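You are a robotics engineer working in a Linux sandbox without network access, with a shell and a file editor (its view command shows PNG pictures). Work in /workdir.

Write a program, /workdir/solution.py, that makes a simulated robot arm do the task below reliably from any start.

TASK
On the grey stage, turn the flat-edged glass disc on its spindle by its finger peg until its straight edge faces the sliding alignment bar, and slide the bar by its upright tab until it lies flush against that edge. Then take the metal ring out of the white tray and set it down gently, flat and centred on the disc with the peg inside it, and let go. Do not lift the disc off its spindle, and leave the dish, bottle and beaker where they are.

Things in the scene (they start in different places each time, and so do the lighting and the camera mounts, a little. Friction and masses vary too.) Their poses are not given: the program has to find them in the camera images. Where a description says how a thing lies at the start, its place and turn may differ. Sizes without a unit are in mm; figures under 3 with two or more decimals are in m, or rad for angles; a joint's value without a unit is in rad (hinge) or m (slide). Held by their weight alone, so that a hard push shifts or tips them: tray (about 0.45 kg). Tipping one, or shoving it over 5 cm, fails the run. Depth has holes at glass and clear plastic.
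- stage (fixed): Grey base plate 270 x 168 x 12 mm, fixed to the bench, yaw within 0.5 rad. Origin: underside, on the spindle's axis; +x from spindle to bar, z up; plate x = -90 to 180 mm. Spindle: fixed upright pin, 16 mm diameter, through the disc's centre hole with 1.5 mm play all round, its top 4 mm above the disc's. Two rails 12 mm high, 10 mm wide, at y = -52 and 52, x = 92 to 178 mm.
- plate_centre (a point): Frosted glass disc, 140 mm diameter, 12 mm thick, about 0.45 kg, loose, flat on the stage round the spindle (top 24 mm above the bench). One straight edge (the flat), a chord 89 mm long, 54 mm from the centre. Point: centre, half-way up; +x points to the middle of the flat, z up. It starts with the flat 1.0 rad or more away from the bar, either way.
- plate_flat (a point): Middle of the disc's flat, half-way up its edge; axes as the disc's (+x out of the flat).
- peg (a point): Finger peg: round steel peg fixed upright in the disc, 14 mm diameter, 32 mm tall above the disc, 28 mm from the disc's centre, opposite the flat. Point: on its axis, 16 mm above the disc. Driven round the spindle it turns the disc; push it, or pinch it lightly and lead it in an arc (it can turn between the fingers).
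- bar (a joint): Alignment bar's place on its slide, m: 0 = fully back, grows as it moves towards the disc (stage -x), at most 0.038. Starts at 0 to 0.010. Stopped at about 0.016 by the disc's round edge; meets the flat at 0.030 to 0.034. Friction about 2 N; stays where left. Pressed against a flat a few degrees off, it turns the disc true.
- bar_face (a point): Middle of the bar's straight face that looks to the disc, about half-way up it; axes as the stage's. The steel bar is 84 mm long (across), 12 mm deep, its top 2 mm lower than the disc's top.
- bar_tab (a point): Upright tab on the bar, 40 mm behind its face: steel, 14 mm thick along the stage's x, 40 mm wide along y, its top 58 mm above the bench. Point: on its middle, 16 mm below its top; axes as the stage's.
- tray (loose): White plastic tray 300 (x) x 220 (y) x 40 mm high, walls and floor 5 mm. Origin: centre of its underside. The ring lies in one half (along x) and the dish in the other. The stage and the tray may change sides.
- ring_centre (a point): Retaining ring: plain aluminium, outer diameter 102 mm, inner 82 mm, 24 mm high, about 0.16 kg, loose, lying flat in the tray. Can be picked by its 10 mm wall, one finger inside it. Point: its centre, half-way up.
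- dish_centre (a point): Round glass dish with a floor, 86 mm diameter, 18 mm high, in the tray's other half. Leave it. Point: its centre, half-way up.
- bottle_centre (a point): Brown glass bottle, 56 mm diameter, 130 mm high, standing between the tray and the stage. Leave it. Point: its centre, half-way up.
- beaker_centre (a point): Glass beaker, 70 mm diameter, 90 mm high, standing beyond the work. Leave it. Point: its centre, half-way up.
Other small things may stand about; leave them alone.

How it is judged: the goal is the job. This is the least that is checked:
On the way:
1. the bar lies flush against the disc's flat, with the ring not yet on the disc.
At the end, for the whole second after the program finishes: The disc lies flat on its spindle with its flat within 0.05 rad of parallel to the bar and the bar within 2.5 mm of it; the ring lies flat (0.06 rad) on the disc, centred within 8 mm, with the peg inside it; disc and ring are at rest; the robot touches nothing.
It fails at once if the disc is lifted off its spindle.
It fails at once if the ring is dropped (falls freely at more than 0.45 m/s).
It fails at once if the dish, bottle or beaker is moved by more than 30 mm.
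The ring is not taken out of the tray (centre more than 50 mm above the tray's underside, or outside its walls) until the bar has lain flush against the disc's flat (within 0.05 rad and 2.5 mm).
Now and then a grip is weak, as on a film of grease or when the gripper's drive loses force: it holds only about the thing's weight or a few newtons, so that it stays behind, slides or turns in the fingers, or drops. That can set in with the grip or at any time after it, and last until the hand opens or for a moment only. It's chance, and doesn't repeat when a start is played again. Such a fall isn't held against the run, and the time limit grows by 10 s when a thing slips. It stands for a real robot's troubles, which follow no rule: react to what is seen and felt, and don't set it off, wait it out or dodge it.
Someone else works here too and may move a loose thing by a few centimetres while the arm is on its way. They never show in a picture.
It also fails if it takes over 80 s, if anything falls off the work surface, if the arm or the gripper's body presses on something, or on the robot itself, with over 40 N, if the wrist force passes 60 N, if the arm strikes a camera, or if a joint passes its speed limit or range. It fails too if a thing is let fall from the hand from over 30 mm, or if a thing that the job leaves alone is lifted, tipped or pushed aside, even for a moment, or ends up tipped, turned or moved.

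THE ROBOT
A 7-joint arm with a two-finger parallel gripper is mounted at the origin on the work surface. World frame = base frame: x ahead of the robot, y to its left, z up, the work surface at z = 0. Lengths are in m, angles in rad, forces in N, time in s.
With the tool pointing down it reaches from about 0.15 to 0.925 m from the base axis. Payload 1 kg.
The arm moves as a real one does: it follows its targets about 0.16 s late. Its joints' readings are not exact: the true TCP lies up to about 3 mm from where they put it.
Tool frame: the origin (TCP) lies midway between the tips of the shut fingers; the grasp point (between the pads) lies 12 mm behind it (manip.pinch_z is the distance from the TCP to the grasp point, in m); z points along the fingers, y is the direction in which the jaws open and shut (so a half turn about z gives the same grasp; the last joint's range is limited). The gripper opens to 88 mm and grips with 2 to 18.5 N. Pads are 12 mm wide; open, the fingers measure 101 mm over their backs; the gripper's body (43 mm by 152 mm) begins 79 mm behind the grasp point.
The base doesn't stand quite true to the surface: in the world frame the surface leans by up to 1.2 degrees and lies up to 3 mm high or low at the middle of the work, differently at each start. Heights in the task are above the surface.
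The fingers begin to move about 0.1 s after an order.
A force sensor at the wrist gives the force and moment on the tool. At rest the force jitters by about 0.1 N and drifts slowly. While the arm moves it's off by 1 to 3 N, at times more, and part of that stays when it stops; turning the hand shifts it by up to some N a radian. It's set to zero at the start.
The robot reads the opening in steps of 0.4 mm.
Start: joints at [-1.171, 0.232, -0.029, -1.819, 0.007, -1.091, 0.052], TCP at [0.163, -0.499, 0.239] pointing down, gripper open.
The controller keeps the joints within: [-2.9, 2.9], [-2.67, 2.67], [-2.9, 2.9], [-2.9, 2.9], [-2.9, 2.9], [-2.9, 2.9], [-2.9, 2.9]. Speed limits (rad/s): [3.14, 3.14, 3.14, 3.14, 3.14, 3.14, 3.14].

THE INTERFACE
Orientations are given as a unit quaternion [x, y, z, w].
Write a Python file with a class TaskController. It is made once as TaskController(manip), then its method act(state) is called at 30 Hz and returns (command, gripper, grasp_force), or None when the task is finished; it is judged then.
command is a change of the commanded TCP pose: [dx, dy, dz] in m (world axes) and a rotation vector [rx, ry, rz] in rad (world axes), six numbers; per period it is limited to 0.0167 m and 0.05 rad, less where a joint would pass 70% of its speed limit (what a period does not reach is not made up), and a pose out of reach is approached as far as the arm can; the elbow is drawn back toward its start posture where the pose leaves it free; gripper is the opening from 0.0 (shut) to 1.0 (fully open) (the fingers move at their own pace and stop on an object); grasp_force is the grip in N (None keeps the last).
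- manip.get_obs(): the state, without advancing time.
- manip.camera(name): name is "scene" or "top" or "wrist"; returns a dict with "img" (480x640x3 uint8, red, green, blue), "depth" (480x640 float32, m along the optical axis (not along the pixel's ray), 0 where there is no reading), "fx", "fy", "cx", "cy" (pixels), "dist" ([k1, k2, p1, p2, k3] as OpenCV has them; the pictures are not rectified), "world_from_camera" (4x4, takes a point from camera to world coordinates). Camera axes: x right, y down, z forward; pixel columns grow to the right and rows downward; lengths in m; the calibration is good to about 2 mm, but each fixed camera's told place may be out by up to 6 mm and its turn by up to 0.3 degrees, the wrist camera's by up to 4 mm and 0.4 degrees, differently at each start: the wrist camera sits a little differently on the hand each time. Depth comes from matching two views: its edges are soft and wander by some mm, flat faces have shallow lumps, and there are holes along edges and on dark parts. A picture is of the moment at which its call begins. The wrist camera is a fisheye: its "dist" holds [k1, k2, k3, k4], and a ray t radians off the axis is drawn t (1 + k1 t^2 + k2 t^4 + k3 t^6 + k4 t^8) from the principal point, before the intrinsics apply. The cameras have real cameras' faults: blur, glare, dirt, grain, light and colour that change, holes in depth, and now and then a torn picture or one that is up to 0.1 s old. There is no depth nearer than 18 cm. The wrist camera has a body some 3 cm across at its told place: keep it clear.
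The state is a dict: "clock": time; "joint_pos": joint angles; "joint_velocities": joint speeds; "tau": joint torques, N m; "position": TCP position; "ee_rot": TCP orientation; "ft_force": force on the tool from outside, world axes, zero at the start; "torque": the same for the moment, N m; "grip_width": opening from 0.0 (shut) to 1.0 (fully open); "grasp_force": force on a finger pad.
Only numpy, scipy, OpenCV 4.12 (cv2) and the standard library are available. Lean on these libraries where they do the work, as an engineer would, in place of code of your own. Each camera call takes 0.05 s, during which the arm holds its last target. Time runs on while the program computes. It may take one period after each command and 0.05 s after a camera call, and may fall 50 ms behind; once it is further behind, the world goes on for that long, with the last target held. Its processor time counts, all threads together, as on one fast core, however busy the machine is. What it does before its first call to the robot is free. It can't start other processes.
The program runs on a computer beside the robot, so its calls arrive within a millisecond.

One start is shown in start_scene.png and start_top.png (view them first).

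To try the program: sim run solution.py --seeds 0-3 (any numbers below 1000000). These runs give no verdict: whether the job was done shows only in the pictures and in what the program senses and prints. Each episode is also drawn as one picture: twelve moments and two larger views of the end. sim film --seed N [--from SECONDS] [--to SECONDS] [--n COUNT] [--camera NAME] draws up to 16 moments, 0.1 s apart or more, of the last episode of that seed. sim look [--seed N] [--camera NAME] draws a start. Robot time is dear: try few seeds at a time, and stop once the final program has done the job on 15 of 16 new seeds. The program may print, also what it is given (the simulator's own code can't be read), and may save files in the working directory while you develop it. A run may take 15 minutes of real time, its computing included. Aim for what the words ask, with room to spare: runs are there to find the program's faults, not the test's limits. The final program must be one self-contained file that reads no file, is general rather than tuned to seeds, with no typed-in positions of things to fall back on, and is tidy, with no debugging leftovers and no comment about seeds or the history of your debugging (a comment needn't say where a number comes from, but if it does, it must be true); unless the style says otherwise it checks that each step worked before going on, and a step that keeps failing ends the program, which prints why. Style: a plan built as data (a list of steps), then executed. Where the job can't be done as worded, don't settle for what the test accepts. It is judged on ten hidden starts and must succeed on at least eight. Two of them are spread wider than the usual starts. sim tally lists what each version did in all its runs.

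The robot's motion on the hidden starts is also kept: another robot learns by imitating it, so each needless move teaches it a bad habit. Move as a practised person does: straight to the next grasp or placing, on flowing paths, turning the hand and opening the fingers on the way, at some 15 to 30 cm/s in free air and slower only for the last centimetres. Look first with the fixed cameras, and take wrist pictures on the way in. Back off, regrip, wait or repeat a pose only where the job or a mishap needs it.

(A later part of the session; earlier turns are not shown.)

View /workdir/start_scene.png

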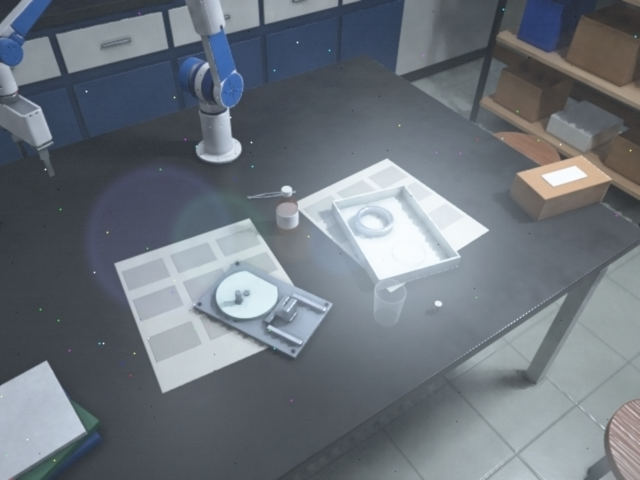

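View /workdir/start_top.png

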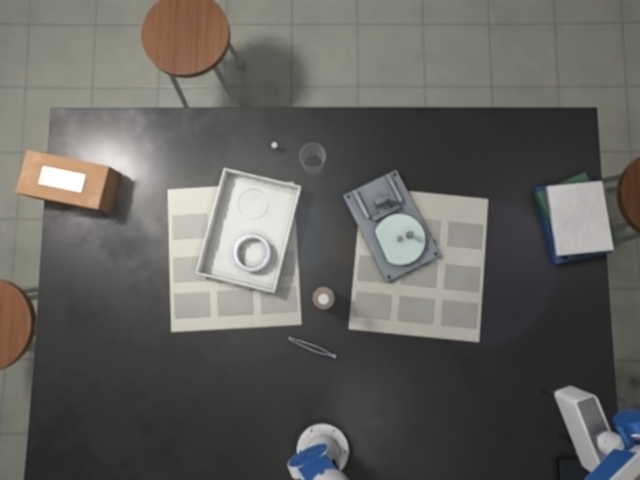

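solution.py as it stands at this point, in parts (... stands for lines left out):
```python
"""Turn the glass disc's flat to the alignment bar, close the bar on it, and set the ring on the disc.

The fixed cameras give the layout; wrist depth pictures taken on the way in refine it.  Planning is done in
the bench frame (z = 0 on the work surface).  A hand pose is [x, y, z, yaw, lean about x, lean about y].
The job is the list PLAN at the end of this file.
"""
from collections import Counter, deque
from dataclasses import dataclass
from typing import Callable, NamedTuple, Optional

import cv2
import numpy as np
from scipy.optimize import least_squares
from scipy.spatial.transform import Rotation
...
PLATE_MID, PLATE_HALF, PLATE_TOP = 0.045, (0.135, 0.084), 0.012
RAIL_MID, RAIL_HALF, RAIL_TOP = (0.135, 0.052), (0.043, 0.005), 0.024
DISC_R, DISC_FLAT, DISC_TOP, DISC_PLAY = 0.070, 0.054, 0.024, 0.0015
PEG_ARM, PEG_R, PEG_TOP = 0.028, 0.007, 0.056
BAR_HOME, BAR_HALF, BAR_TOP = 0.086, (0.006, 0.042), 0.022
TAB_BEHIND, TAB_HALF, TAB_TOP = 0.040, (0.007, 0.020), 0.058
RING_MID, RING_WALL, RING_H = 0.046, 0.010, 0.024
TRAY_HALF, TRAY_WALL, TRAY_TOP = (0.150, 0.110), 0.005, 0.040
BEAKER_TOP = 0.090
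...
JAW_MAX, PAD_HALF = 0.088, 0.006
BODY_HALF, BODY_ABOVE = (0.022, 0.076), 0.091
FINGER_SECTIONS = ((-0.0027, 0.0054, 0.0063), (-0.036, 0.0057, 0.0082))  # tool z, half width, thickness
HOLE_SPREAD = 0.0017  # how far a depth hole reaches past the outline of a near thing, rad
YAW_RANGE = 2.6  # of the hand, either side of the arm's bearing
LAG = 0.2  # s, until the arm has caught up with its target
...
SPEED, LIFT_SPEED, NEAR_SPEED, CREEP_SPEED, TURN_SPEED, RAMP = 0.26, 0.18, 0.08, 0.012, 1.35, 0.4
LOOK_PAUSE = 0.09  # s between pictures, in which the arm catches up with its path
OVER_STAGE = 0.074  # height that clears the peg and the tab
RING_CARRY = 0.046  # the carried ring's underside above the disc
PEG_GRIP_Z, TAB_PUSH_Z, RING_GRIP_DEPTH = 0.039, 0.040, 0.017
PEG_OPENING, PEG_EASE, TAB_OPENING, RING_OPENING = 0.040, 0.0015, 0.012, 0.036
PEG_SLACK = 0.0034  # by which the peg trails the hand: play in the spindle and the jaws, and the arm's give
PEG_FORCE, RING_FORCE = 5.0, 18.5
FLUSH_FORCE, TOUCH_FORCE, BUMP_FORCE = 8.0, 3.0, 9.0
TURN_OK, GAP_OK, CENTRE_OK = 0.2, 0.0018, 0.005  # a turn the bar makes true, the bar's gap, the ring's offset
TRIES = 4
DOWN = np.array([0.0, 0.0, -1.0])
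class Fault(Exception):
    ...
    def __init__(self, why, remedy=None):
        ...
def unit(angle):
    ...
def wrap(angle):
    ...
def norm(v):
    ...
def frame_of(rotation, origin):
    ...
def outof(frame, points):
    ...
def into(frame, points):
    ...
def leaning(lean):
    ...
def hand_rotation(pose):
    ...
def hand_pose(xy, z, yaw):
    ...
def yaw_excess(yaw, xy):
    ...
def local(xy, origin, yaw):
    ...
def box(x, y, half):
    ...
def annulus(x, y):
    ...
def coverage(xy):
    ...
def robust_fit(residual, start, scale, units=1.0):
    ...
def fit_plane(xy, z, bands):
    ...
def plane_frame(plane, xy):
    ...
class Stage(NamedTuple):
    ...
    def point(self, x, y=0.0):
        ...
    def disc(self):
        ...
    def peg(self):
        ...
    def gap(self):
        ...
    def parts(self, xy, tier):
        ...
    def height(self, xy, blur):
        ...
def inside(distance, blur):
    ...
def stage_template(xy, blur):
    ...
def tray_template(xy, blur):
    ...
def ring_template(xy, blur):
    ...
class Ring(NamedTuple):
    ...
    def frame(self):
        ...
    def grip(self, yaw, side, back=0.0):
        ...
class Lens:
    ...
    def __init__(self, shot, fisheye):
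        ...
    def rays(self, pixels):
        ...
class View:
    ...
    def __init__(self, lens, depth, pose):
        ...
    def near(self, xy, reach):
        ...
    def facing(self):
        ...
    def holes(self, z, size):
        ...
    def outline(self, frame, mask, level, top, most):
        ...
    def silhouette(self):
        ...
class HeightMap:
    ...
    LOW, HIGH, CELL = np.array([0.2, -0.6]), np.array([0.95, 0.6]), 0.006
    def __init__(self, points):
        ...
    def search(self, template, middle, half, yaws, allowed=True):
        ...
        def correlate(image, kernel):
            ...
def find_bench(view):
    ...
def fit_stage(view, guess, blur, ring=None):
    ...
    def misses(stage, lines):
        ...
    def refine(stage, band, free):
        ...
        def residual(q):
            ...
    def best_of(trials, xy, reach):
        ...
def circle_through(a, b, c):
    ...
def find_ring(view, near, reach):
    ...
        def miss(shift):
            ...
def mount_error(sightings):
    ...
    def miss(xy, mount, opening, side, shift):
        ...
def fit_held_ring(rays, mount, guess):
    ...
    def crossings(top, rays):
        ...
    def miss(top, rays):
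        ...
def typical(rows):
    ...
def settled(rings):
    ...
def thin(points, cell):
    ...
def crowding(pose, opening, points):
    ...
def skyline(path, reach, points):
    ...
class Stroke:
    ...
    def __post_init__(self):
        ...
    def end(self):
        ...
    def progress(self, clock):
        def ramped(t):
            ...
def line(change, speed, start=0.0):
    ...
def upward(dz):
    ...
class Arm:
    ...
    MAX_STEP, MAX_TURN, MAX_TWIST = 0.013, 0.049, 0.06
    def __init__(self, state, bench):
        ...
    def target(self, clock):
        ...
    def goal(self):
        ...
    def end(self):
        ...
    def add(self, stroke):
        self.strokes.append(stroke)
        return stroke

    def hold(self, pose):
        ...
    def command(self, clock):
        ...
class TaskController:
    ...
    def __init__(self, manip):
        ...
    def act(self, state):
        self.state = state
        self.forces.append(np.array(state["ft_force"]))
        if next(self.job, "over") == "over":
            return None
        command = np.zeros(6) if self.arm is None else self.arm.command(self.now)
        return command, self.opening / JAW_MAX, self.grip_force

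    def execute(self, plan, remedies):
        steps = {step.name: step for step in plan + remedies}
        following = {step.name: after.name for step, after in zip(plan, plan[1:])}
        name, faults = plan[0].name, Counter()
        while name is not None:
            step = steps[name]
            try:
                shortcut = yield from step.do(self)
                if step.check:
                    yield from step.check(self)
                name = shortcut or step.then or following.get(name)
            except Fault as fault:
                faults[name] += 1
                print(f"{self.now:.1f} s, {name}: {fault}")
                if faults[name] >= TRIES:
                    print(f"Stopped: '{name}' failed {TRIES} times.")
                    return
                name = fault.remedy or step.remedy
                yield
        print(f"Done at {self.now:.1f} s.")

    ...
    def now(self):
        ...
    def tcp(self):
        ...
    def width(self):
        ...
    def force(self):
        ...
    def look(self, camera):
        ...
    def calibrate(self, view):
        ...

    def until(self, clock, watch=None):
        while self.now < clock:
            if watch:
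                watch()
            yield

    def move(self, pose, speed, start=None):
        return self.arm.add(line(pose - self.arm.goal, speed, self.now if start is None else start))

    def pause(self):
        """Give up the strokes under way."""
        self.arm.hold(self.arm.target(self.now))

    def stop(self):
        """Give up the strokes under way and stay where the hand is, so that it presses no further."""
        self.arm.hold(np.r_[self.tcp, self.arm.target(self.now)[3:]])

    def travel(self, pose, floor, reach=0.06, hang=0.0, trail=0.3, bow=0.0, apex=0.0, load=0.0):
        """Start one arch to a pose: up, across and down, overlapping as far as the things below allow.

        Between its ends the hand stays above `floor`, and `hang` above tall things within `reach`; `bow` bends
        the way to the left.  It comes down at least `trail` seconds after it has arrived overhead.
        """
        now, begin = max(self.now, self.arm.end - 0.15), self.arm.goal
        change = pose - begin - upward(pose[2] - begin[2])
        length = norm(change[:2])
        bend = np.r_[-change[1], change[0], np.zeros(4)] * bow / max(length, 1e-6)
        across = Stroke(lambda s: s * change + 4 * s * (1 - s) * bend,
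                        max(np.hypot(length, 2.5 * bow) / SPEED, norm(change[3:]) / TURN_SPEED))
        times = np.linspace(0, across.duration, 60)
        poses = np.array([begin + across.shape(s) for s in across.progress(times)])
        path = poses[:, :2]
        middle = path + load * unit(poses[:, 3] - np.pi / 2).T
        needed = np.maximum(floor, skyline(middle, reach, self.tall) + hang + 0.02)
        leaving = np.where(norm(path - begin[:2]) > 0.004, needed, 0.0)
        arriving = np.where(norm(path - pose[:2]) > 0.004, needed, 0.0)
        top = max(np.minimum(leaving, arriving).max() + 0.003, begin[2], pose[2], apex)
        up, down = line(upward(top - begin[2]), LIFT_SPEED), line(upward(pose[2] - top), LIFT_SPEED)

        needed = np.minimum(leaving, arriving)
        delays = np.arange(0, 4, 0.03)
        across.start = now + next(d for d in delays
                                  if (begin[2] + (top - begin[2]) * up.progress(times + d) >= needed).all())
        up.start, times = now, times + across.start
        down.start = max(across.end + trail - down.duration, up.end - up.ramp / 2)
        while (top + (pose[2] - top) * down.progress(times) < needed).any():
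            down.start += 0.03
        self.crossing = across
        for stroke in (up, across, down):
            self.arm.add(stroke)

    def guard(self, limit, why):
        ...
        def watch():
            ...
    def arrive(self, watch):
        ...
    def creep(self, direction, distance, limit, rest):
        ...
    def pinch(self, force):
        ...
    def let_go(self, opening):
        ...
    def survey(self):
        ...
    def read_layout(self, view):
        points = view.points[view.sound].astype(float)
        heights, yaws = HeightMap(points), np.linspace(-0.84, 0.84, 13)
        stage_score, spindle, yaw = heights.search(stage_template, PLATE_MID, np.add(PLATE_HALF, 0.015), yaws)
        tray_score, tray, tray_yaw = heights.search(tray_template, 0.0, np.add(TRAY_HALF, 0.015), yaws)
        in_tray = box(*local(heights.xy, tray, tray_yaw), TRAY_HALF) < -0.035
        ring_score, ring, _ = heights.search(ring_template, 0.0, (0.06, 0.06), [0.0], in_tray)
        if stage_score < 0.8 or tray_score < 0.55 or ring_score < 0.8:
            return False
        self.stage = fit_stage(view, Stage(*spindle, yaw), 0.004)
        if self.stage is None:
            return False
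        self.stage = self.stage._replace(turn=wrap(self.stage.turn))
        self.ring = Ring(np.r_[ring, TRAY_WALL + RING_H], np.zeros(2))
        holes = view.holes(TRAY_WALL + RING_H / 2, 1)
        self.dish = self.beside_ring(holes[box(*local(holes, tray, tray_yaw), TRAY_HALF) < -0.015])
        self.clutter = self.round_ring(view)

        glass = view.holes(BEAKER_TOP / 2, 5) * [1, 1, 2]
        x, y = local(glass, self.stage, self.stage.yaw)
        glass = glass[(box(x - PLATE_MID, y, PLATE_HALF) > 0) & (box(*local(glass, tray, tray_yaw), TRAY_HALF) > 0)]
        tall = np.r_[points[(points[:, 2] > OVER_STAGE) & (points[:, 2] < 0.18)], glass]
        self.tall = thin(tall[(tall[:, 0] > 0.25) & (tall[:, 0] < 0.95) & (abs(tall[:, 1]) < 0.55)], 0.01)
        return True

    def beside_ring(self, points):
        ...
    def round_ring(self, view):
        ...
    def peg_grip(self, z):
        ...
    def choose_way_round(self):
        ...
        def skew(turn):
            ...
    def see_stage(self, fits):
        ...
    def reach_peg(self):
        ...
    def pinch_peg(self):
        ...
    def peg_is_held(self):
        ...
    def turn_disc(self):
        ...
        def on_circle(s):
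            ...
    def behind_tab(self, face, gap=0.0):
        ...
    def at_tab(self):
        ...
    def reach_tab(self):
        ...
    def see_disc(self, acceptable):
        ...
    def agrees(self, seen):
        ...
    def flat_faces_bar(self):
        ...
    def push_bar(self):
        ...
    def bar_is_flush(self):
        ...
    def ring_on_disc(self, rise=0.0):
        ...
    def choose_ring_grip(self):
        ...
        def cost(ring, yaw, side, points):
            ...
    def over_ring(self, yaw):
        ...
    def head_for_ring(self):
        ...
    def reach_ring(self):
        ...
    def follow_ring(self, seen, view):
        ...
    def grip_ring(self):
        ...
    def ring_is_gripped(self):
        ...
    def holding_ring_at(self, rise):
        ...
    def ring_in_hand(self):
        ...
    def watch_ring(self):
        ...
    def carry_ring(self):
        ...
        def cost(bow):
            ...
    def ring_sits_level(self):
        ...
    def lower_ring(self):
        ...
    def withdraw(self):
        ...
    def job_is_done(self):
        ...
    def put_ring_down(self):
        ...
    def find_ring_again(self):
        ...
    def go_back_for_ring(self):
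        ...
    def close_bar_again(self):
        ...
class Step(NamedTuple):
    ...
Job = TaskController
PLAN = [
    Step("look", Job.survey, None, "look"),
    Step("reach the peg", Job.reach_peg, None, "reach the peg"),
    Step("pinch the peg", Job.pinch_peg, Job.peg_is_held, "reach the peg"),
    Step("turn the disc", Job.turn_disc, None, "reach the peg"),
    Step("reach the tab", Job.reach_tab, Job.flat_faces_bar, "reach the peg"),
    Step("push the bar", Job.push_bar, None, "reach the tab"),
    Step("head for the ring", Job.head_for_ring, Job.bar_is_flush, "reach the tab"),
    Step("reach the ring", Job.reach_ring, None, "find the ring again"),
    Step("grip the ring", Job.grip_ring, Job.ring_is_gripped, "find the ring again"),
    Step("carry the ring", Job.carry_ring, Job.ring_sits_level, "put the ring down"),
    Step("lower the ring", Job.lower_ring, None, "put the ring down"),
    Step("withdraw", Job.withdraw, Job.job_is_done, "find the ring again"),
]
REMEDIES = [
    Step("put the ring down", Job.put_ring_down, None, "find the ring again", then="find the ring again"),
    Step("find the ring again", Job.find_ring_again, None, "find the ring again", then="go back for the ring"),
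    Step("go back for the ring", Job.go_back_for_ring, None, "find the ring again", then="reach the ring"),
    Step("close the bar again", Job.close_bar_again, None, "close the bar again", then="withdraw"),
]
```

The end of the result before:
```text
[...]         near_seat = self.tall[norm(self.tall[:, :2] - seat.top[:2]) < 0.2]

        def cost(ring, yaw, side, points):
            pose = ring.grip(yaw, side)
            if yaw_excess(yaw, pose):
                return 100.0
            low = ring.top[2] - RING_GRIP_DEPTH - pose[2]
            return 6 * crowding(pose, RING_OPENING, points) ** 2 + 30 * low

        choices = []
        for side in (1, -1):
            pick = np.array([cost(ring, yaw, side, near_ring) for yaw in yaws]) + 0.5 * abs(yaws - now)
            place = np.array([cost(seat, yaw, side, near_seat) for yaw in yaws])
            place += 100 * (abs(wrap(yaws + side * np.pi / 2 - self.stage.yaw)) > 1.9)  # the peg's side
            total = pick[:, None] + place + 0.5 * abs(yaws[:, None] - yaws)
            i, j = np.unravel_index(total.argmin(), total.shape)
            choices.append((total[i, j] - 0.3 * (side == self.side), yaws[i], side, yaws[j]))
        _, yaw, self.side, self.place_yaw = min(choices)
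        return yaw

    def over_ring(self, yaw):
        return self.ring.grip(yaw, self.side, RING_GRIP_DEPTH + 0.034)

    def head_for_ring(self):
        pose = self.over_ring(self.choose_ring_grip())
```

```bash
cd /workdir; python3 - <<'E'
s=open('/workdir/solution.py').read()
def rep(a,b):
    global s
    assert s.count(a)==1,a
    s=s.replace(a,b)
rep('''    def move(self, pose, speed, start=None):
        return self.arm.add(line(pose - self.arm.goal, speed, self.now if start is None else start))''','''    def move(self, pose, speed):
        """Start a straight stroke, on top of those under way, that brings the hand to a pose."""
        self.arm.add(line(pose - self.arm.goal, speed, self.now))''')
rep("        self.strokes.append(stroke)\n        return stroke\n","        self.strokes.append(stroke)\n")
rep("floor, reach=0.06,","floor, reach=0.075,")
rep('''        Between its ends the hand stays above `floor`, and `hang` above tall things within `reach`; `bow` bends
        the way to the left.  It comes down at least `trail` seconds after it has arrived overhead.
''','''        Between its ends the hand stays above `floor`, and it clears by `hang` the tall things within `reach` of
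        its load, which lies `load` along the jaws.  `bow` bends the way to the left; the arch is at least `apex`
        high, and ends at least `trail` seconds after the hand has arrived overhead.
''')
rep('''        needed = np.maximum(floor, skyline(middle, reach, self.tall) + hang + 0.02)
        leaving = np.where(norm(path - begin[:2]) > 0.004, needed, 0.0)
        arriving = np.where(norm(path - pose[:2]) > 0.004, needed, 0.0)
        top = max(np.minimum(leaving, arriving).max() + 0.003, begin[2], pose[2], apex)
''','''        between = (norm(path - begin[:2]) > 0.004) & (norm(path - pose[:2]) > 0.004)
        needed = np.maximum(floor, skyline(middle, reach, self.tall) + hang + 0.02) * between
        top = max(needed.max() + 0.003, begin[2], pose[2], apex)
''')
rep("        needed = np.minimum(leaving, arriving)\n","")
rep("    def execute(self, plan, remedies):\n","    def execute(self, plan, remedies):\n        \"\"\"Do and check each step in turn; a step may return the name of the one to go on with.\"\"\"\n")
rep("view.holes(BEAKER_TOP / 2, 5) * [1, 1, 2]","view.holes(BEAKER_TOP / 2, 5) * [1, 1, 2]  # seen half-way up, reckoned as tall as the beaker")
rep("The job is the list PLAN at the end of this file.","The job is the list PLAN at the end of this file; REMEDIES lists what is done after a mishap.")
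open('/workdir/solution.py','w').write(s)
E
sim run solution.py --seeds 100-107
```

```text
seed 100: ran (21.34 s, 0.23 s of it while the program computed)
  peaks (forces smoothed over 0.04 s; joint_speed as a share of its limit): {'wrist_N': 12.59, 'joint_speed': 0.49}
  printed:
    The ring lies 0.6 mm off centre; the bar's gap is -1.4 mm.
    Done at 20.0 s.
seed 101: ran (22.99 s, 0.21 s of it while the program computed)
  peaks (forces smoothed over 0.04 s; joint_speed as a share of its limit): {'wrist_N': 11.96, 'joint_speed': 0.39}
  printed:
    The ring lies 1.4 mm off centre; the bar's gap is -0.9 mm.
    Done at 21.7 s.
seed 102: ran (19.72 s, 0.2 s of it while the program computed)
  peaks (forces smoothed over 0.04 s; joint_speed as a share of its limit): {'wrist_N': 14.13, 'joint_speed': 0.42}
  printed:
    The ring lies 0.8 mm off centre; the bar's gap is 0.1 mm.
    Done at 18.4 s.
seed 103: ran (21.82 s, 0.2 s of it while the program computed)
  peaks (forces smoothed over 0.04 s; joint_speed as a share of its limit): {'wrist_N': 11.56, 'joint_speed': 0.39}
  printed:
    The ring lies 2.5 mm off centre; the bar's gap is -0.7 mm.
    Done at 20.5 s.
seed 104: ran (19.9 s, 0.18 s of it while the program computed)
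  peaks (forces smoothed over 0.04 s; joint_speed as a share of its limit): {'wrist_N': 12.76, 'joint_speed': 0.41}
  printed:
    The ring lies 1.1 mm off centre; the bar's gap is -0.7 mm.
    Done at 18.6 s.
seed 105: ran (19.93 s, 0.18 s of it while the program computed)
  peaks (forces smoothed over 0.04 s; joint_speed as a share of its limit): {'wrist_N': 12.02, 'joint_speed': 0.38}
  printed:
    The ring lies 1.2 mm off centre; the bar's gap is -0.9 mm.
    Done at 18.6 s.
seed 106: ran (20.32 s, 0.24 s of it while the program computed)
  peaks (forces smoothed over 0.04 s; joint_speed as a share of its limit): {'wrist_N': 12.25, 'joint_speed': 0.39}
  printed:
    The ring lies 2.5 mm off centre; the bar's gap is -0.3 mm.
    Done at 19.0 s.
seed 107: ran (18.69 s, 0.21 s of it while the program computed)
  peaks (forces smoothed over 0.04 s; joint_speed as a share of its limit): {'wrist_N': 11.44, 'joint_speed': 0.37}
  printed:
    The ring lies 1.2 mm off centre; the bar's gap is -1.1 mm.
    Done at 17.4 s.
seed 100 drawn, picture: /workdir/pics/film_48_100.png
seed 101 drawn, picture: /workdir/pics/film_48_101.png
seed 102 drawn, picture: /workdir/pics/film_48_102.png
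seed 103 drawn, picture: /workdir/pics/film_48_103.png
seed 104 drawn, picture: /workdir/pics/film_48_104.png
seed 105 drawn, picture: /workdir/pics/film_48_105.png
seed 106 drawn, picture: /workdir/pics/film_48_106.png
seed 107 drawn, picture: /workdir/pics/film_48_107.png
8 run
```

```bash
cd /workdir; sim run solution.py --seeds 108-115 | grep -v 'printed\|drawn'; cat > m.py <<'E'
import cv2,glob,numpy as np
for n,rng in(('a',range(100,108)),('b',range(108,116))):
    ims=[]
    for s in rng:
        im=cv2.imread(glob.glob(f'pics/film_*_{s}.png')[0]); a=np.hstack([im[675:,:600],im[775:1075,720:1080].repeat(3,0).repeat(3,1)[::2,::2][:,:400] if 0 else cv2.resize(im[775:1075,740:1060],(400,450))]); cv2.putText(a,str(s),(5,50),0,1,(0,255,255),2); ims.append(a)
    cv2.imwrite(f'd/end_{n}.png',np.vstack([np.hstack(ims[i:i+2]) for i in range(0,8,2)]))
E
python3 m.py; sim tally
```

View /workdir/d/end_a.png

View /workdir/d/end_b.png

```text
seed 108: ran (20.95 s, 0.2 s of it while the program computed)
  peaks (forces smoothed over 0.04 s; joint_speed as a share of its limit): {'wrist_N': 11.97, 'joint_speed': 0.39}
    The ring lies 2.1 mm off centre; the bar's gap is -0.3 mm.
    Done at 19.6 s.
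seed 109: ran (21.52 s, 0.23 s of it while the program computed)
  peaks (forces smoothed over 0.04 s; joint_speed as a share of its limit): {'wrist_N': 13.02, 'joint_speed': 0.41}
    The ring lies 1.5 mm off centre; the bar's gap is -0.7 mm.
    Done at 20.2 s.
seed 110: ran (20.64 s, 0.19 s of it while the program computed)
  peaks (forces smoothed over 0.04 s; joint_speed as a share of its limit): {'wrist_N': 11.61, 'joint_speed': 0.37}
    The ring lies 1.7 mm off centre; the bar's gap is -0.6 mm.
    Done at 19.3 s.
seed 111: ran (24.51 s, 0.17 s of it while the program computed)
  peaks (forces smoothed over 0.04 s; joint_speed as a share of its limit): {'wrist_N': 11.89, 'joint_speed': 0.36}
    14.4 s, carry the ring: the ring slipped out of the fingers
    The ring lies 1.7 mm off centre; the bar's gap is -0.4 mm.
    Done at 23.2 s.
seed 112: ran (20.42 s, 0.17 s of it while the program computed)
  peaks (forces smoothed over 0.04 s; joint_speed as a share of its limit): {'wrist_N': 11.44, 'joint_speed': 0.4}
    The ring lies 1.5 mm off centre; the bar's gap is -1.2 mm.
    Done at 19.1 s.
seed 113: ran (22.07 s, 0.18 s of it while the program computed)
  peaks (forces smoothed over 0.04 s; joint_speed as a share of its limit): {'wrist_N': 12.19, 'joint_speed': 0.38}
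    The ring lies 1.2 mm off centre; the bar's gap is -1.1 mm.
    Done at 20.8 s.
seed 114: ran (21.52 s, 0.2 s of it while the program computed)
  peaks (forces smoothed over 0.04 s; joint_speed as a share of its limit): {'wrist_N': 13.93, 'joint_speed': 0.42}
    The ring lies 1.5 mm off centre; the bar's gap is -0.4 mm.
    Done at 20.2 s.
seed 115: ran (23.38 s, 0.22 s of it while the program computed)
  peaks (forces smoothed over 0.04 s; joint_speed as a share of its limit): {'wrist_N': 12.46, 'joint_speed': 0.39}
    The ring lies 2.0 mm off centre; the bar's gap is -0.7 mm.
    Done at 22.1 s.
8 run
version 1, cap.py: 8 runs, on seeds 0-7; peak wrist force 0 N, highest fall 0 mm, largest shift of a thing to be left alone 0 mm
version 2, ex.py: 4 runs, on seeds 0-3; peak wrist force 1 N, highest fall 0 mm, largest shift of a thing to be left alone 0 mm
version 3, dev.py: 2 runs, on seeds 0-1; peak wrist force 13 N, highest fall 0 mm, largest shift of a thing to be left alone 0 mm
version 4, dev.py: 4 runs, on seeds 2-5; peak wrist force 13 N, highest fall 0 mm, largest shift of a thing to be left alone 0 mm
version 5, dev.py: 8 runs, on seeds 6-13; peak wrist force 14 N, highest fall 0 mm, largest shift of a thing to be left alone 0 mm
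version 6, dev.py: 4 runs, on seeds 0,5,10-11; peak wrist force 14 N, highest fall 0 mm, largest shift of a thing to be left alone 0 mm
version 7, dev.py: 5 runs, on seeds 0-4; peak wrist force 30 N, highest fall 14 mm, largest shift of a thing to be left alone 0 mm
version 8, dev.py: 5 runs, on seeds 5-9; peak wrist force 13 N, highest fall 46 mm, largest shift of a thing to be left alone 0 mm
version 9, solution.py as it stands: 16 runs, on seeds 100-115; peak wrist force 14 N, highest fall 0 mm, largest shift of a thing to be left alone 0 mm
```

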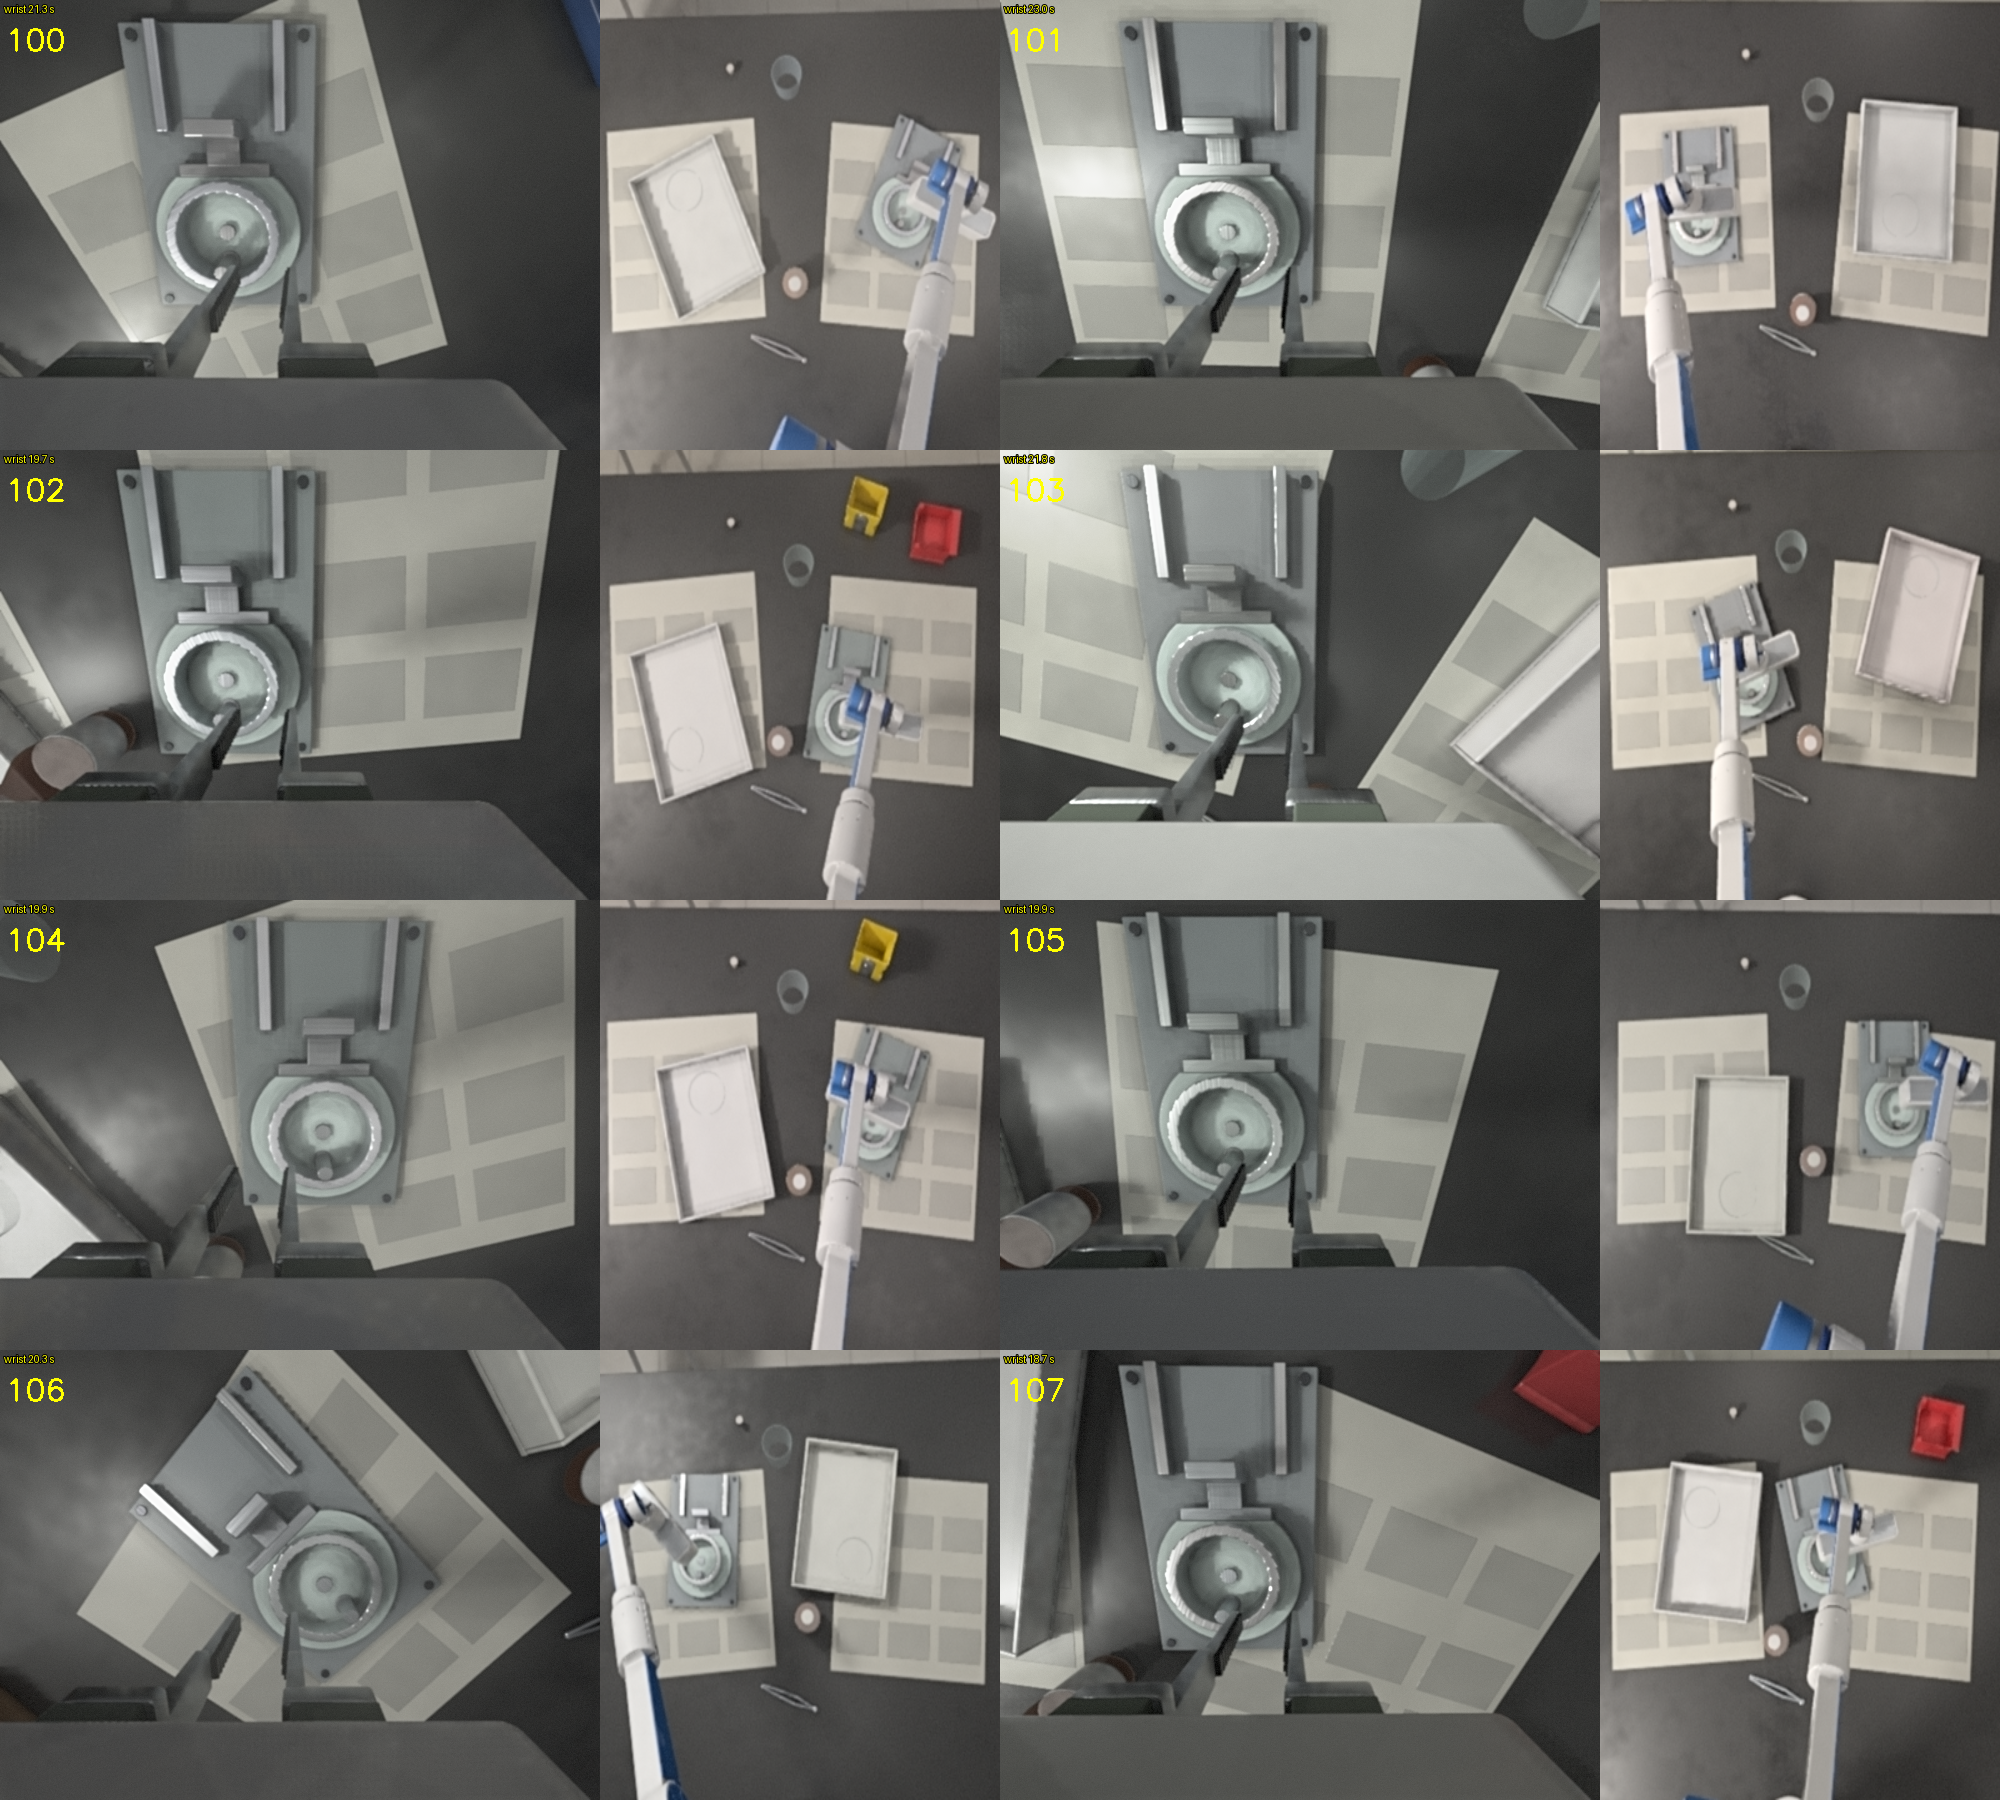

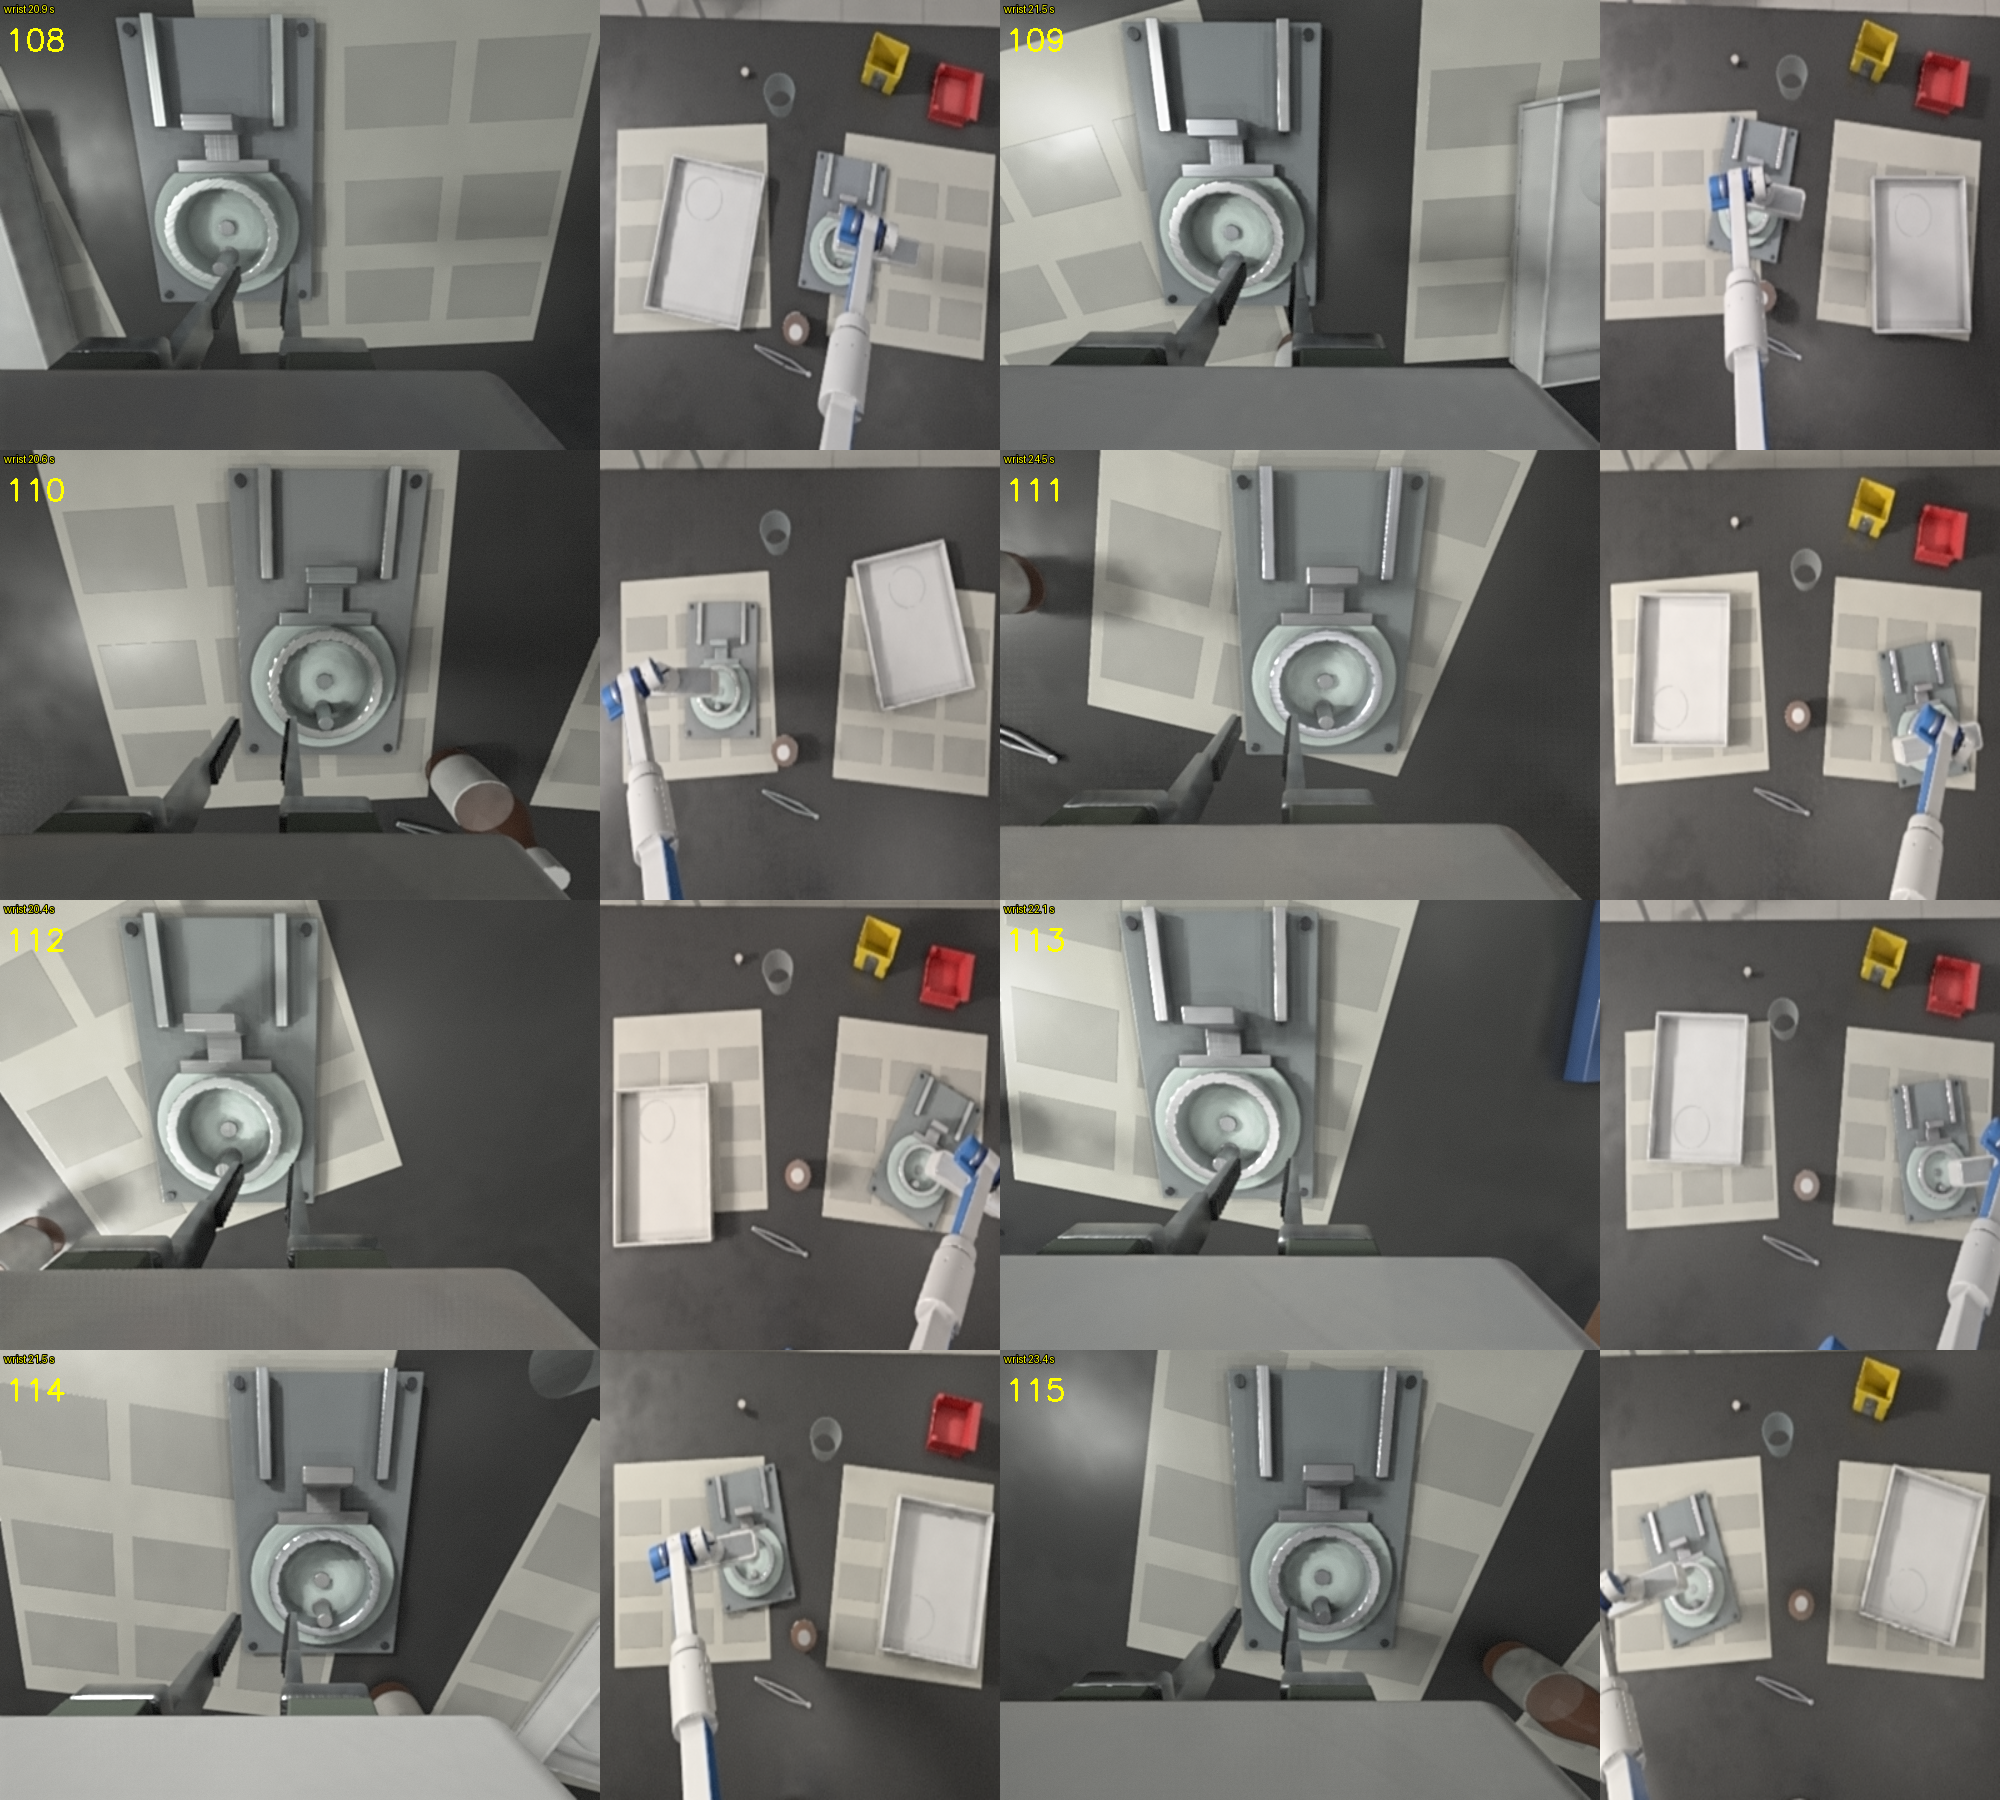

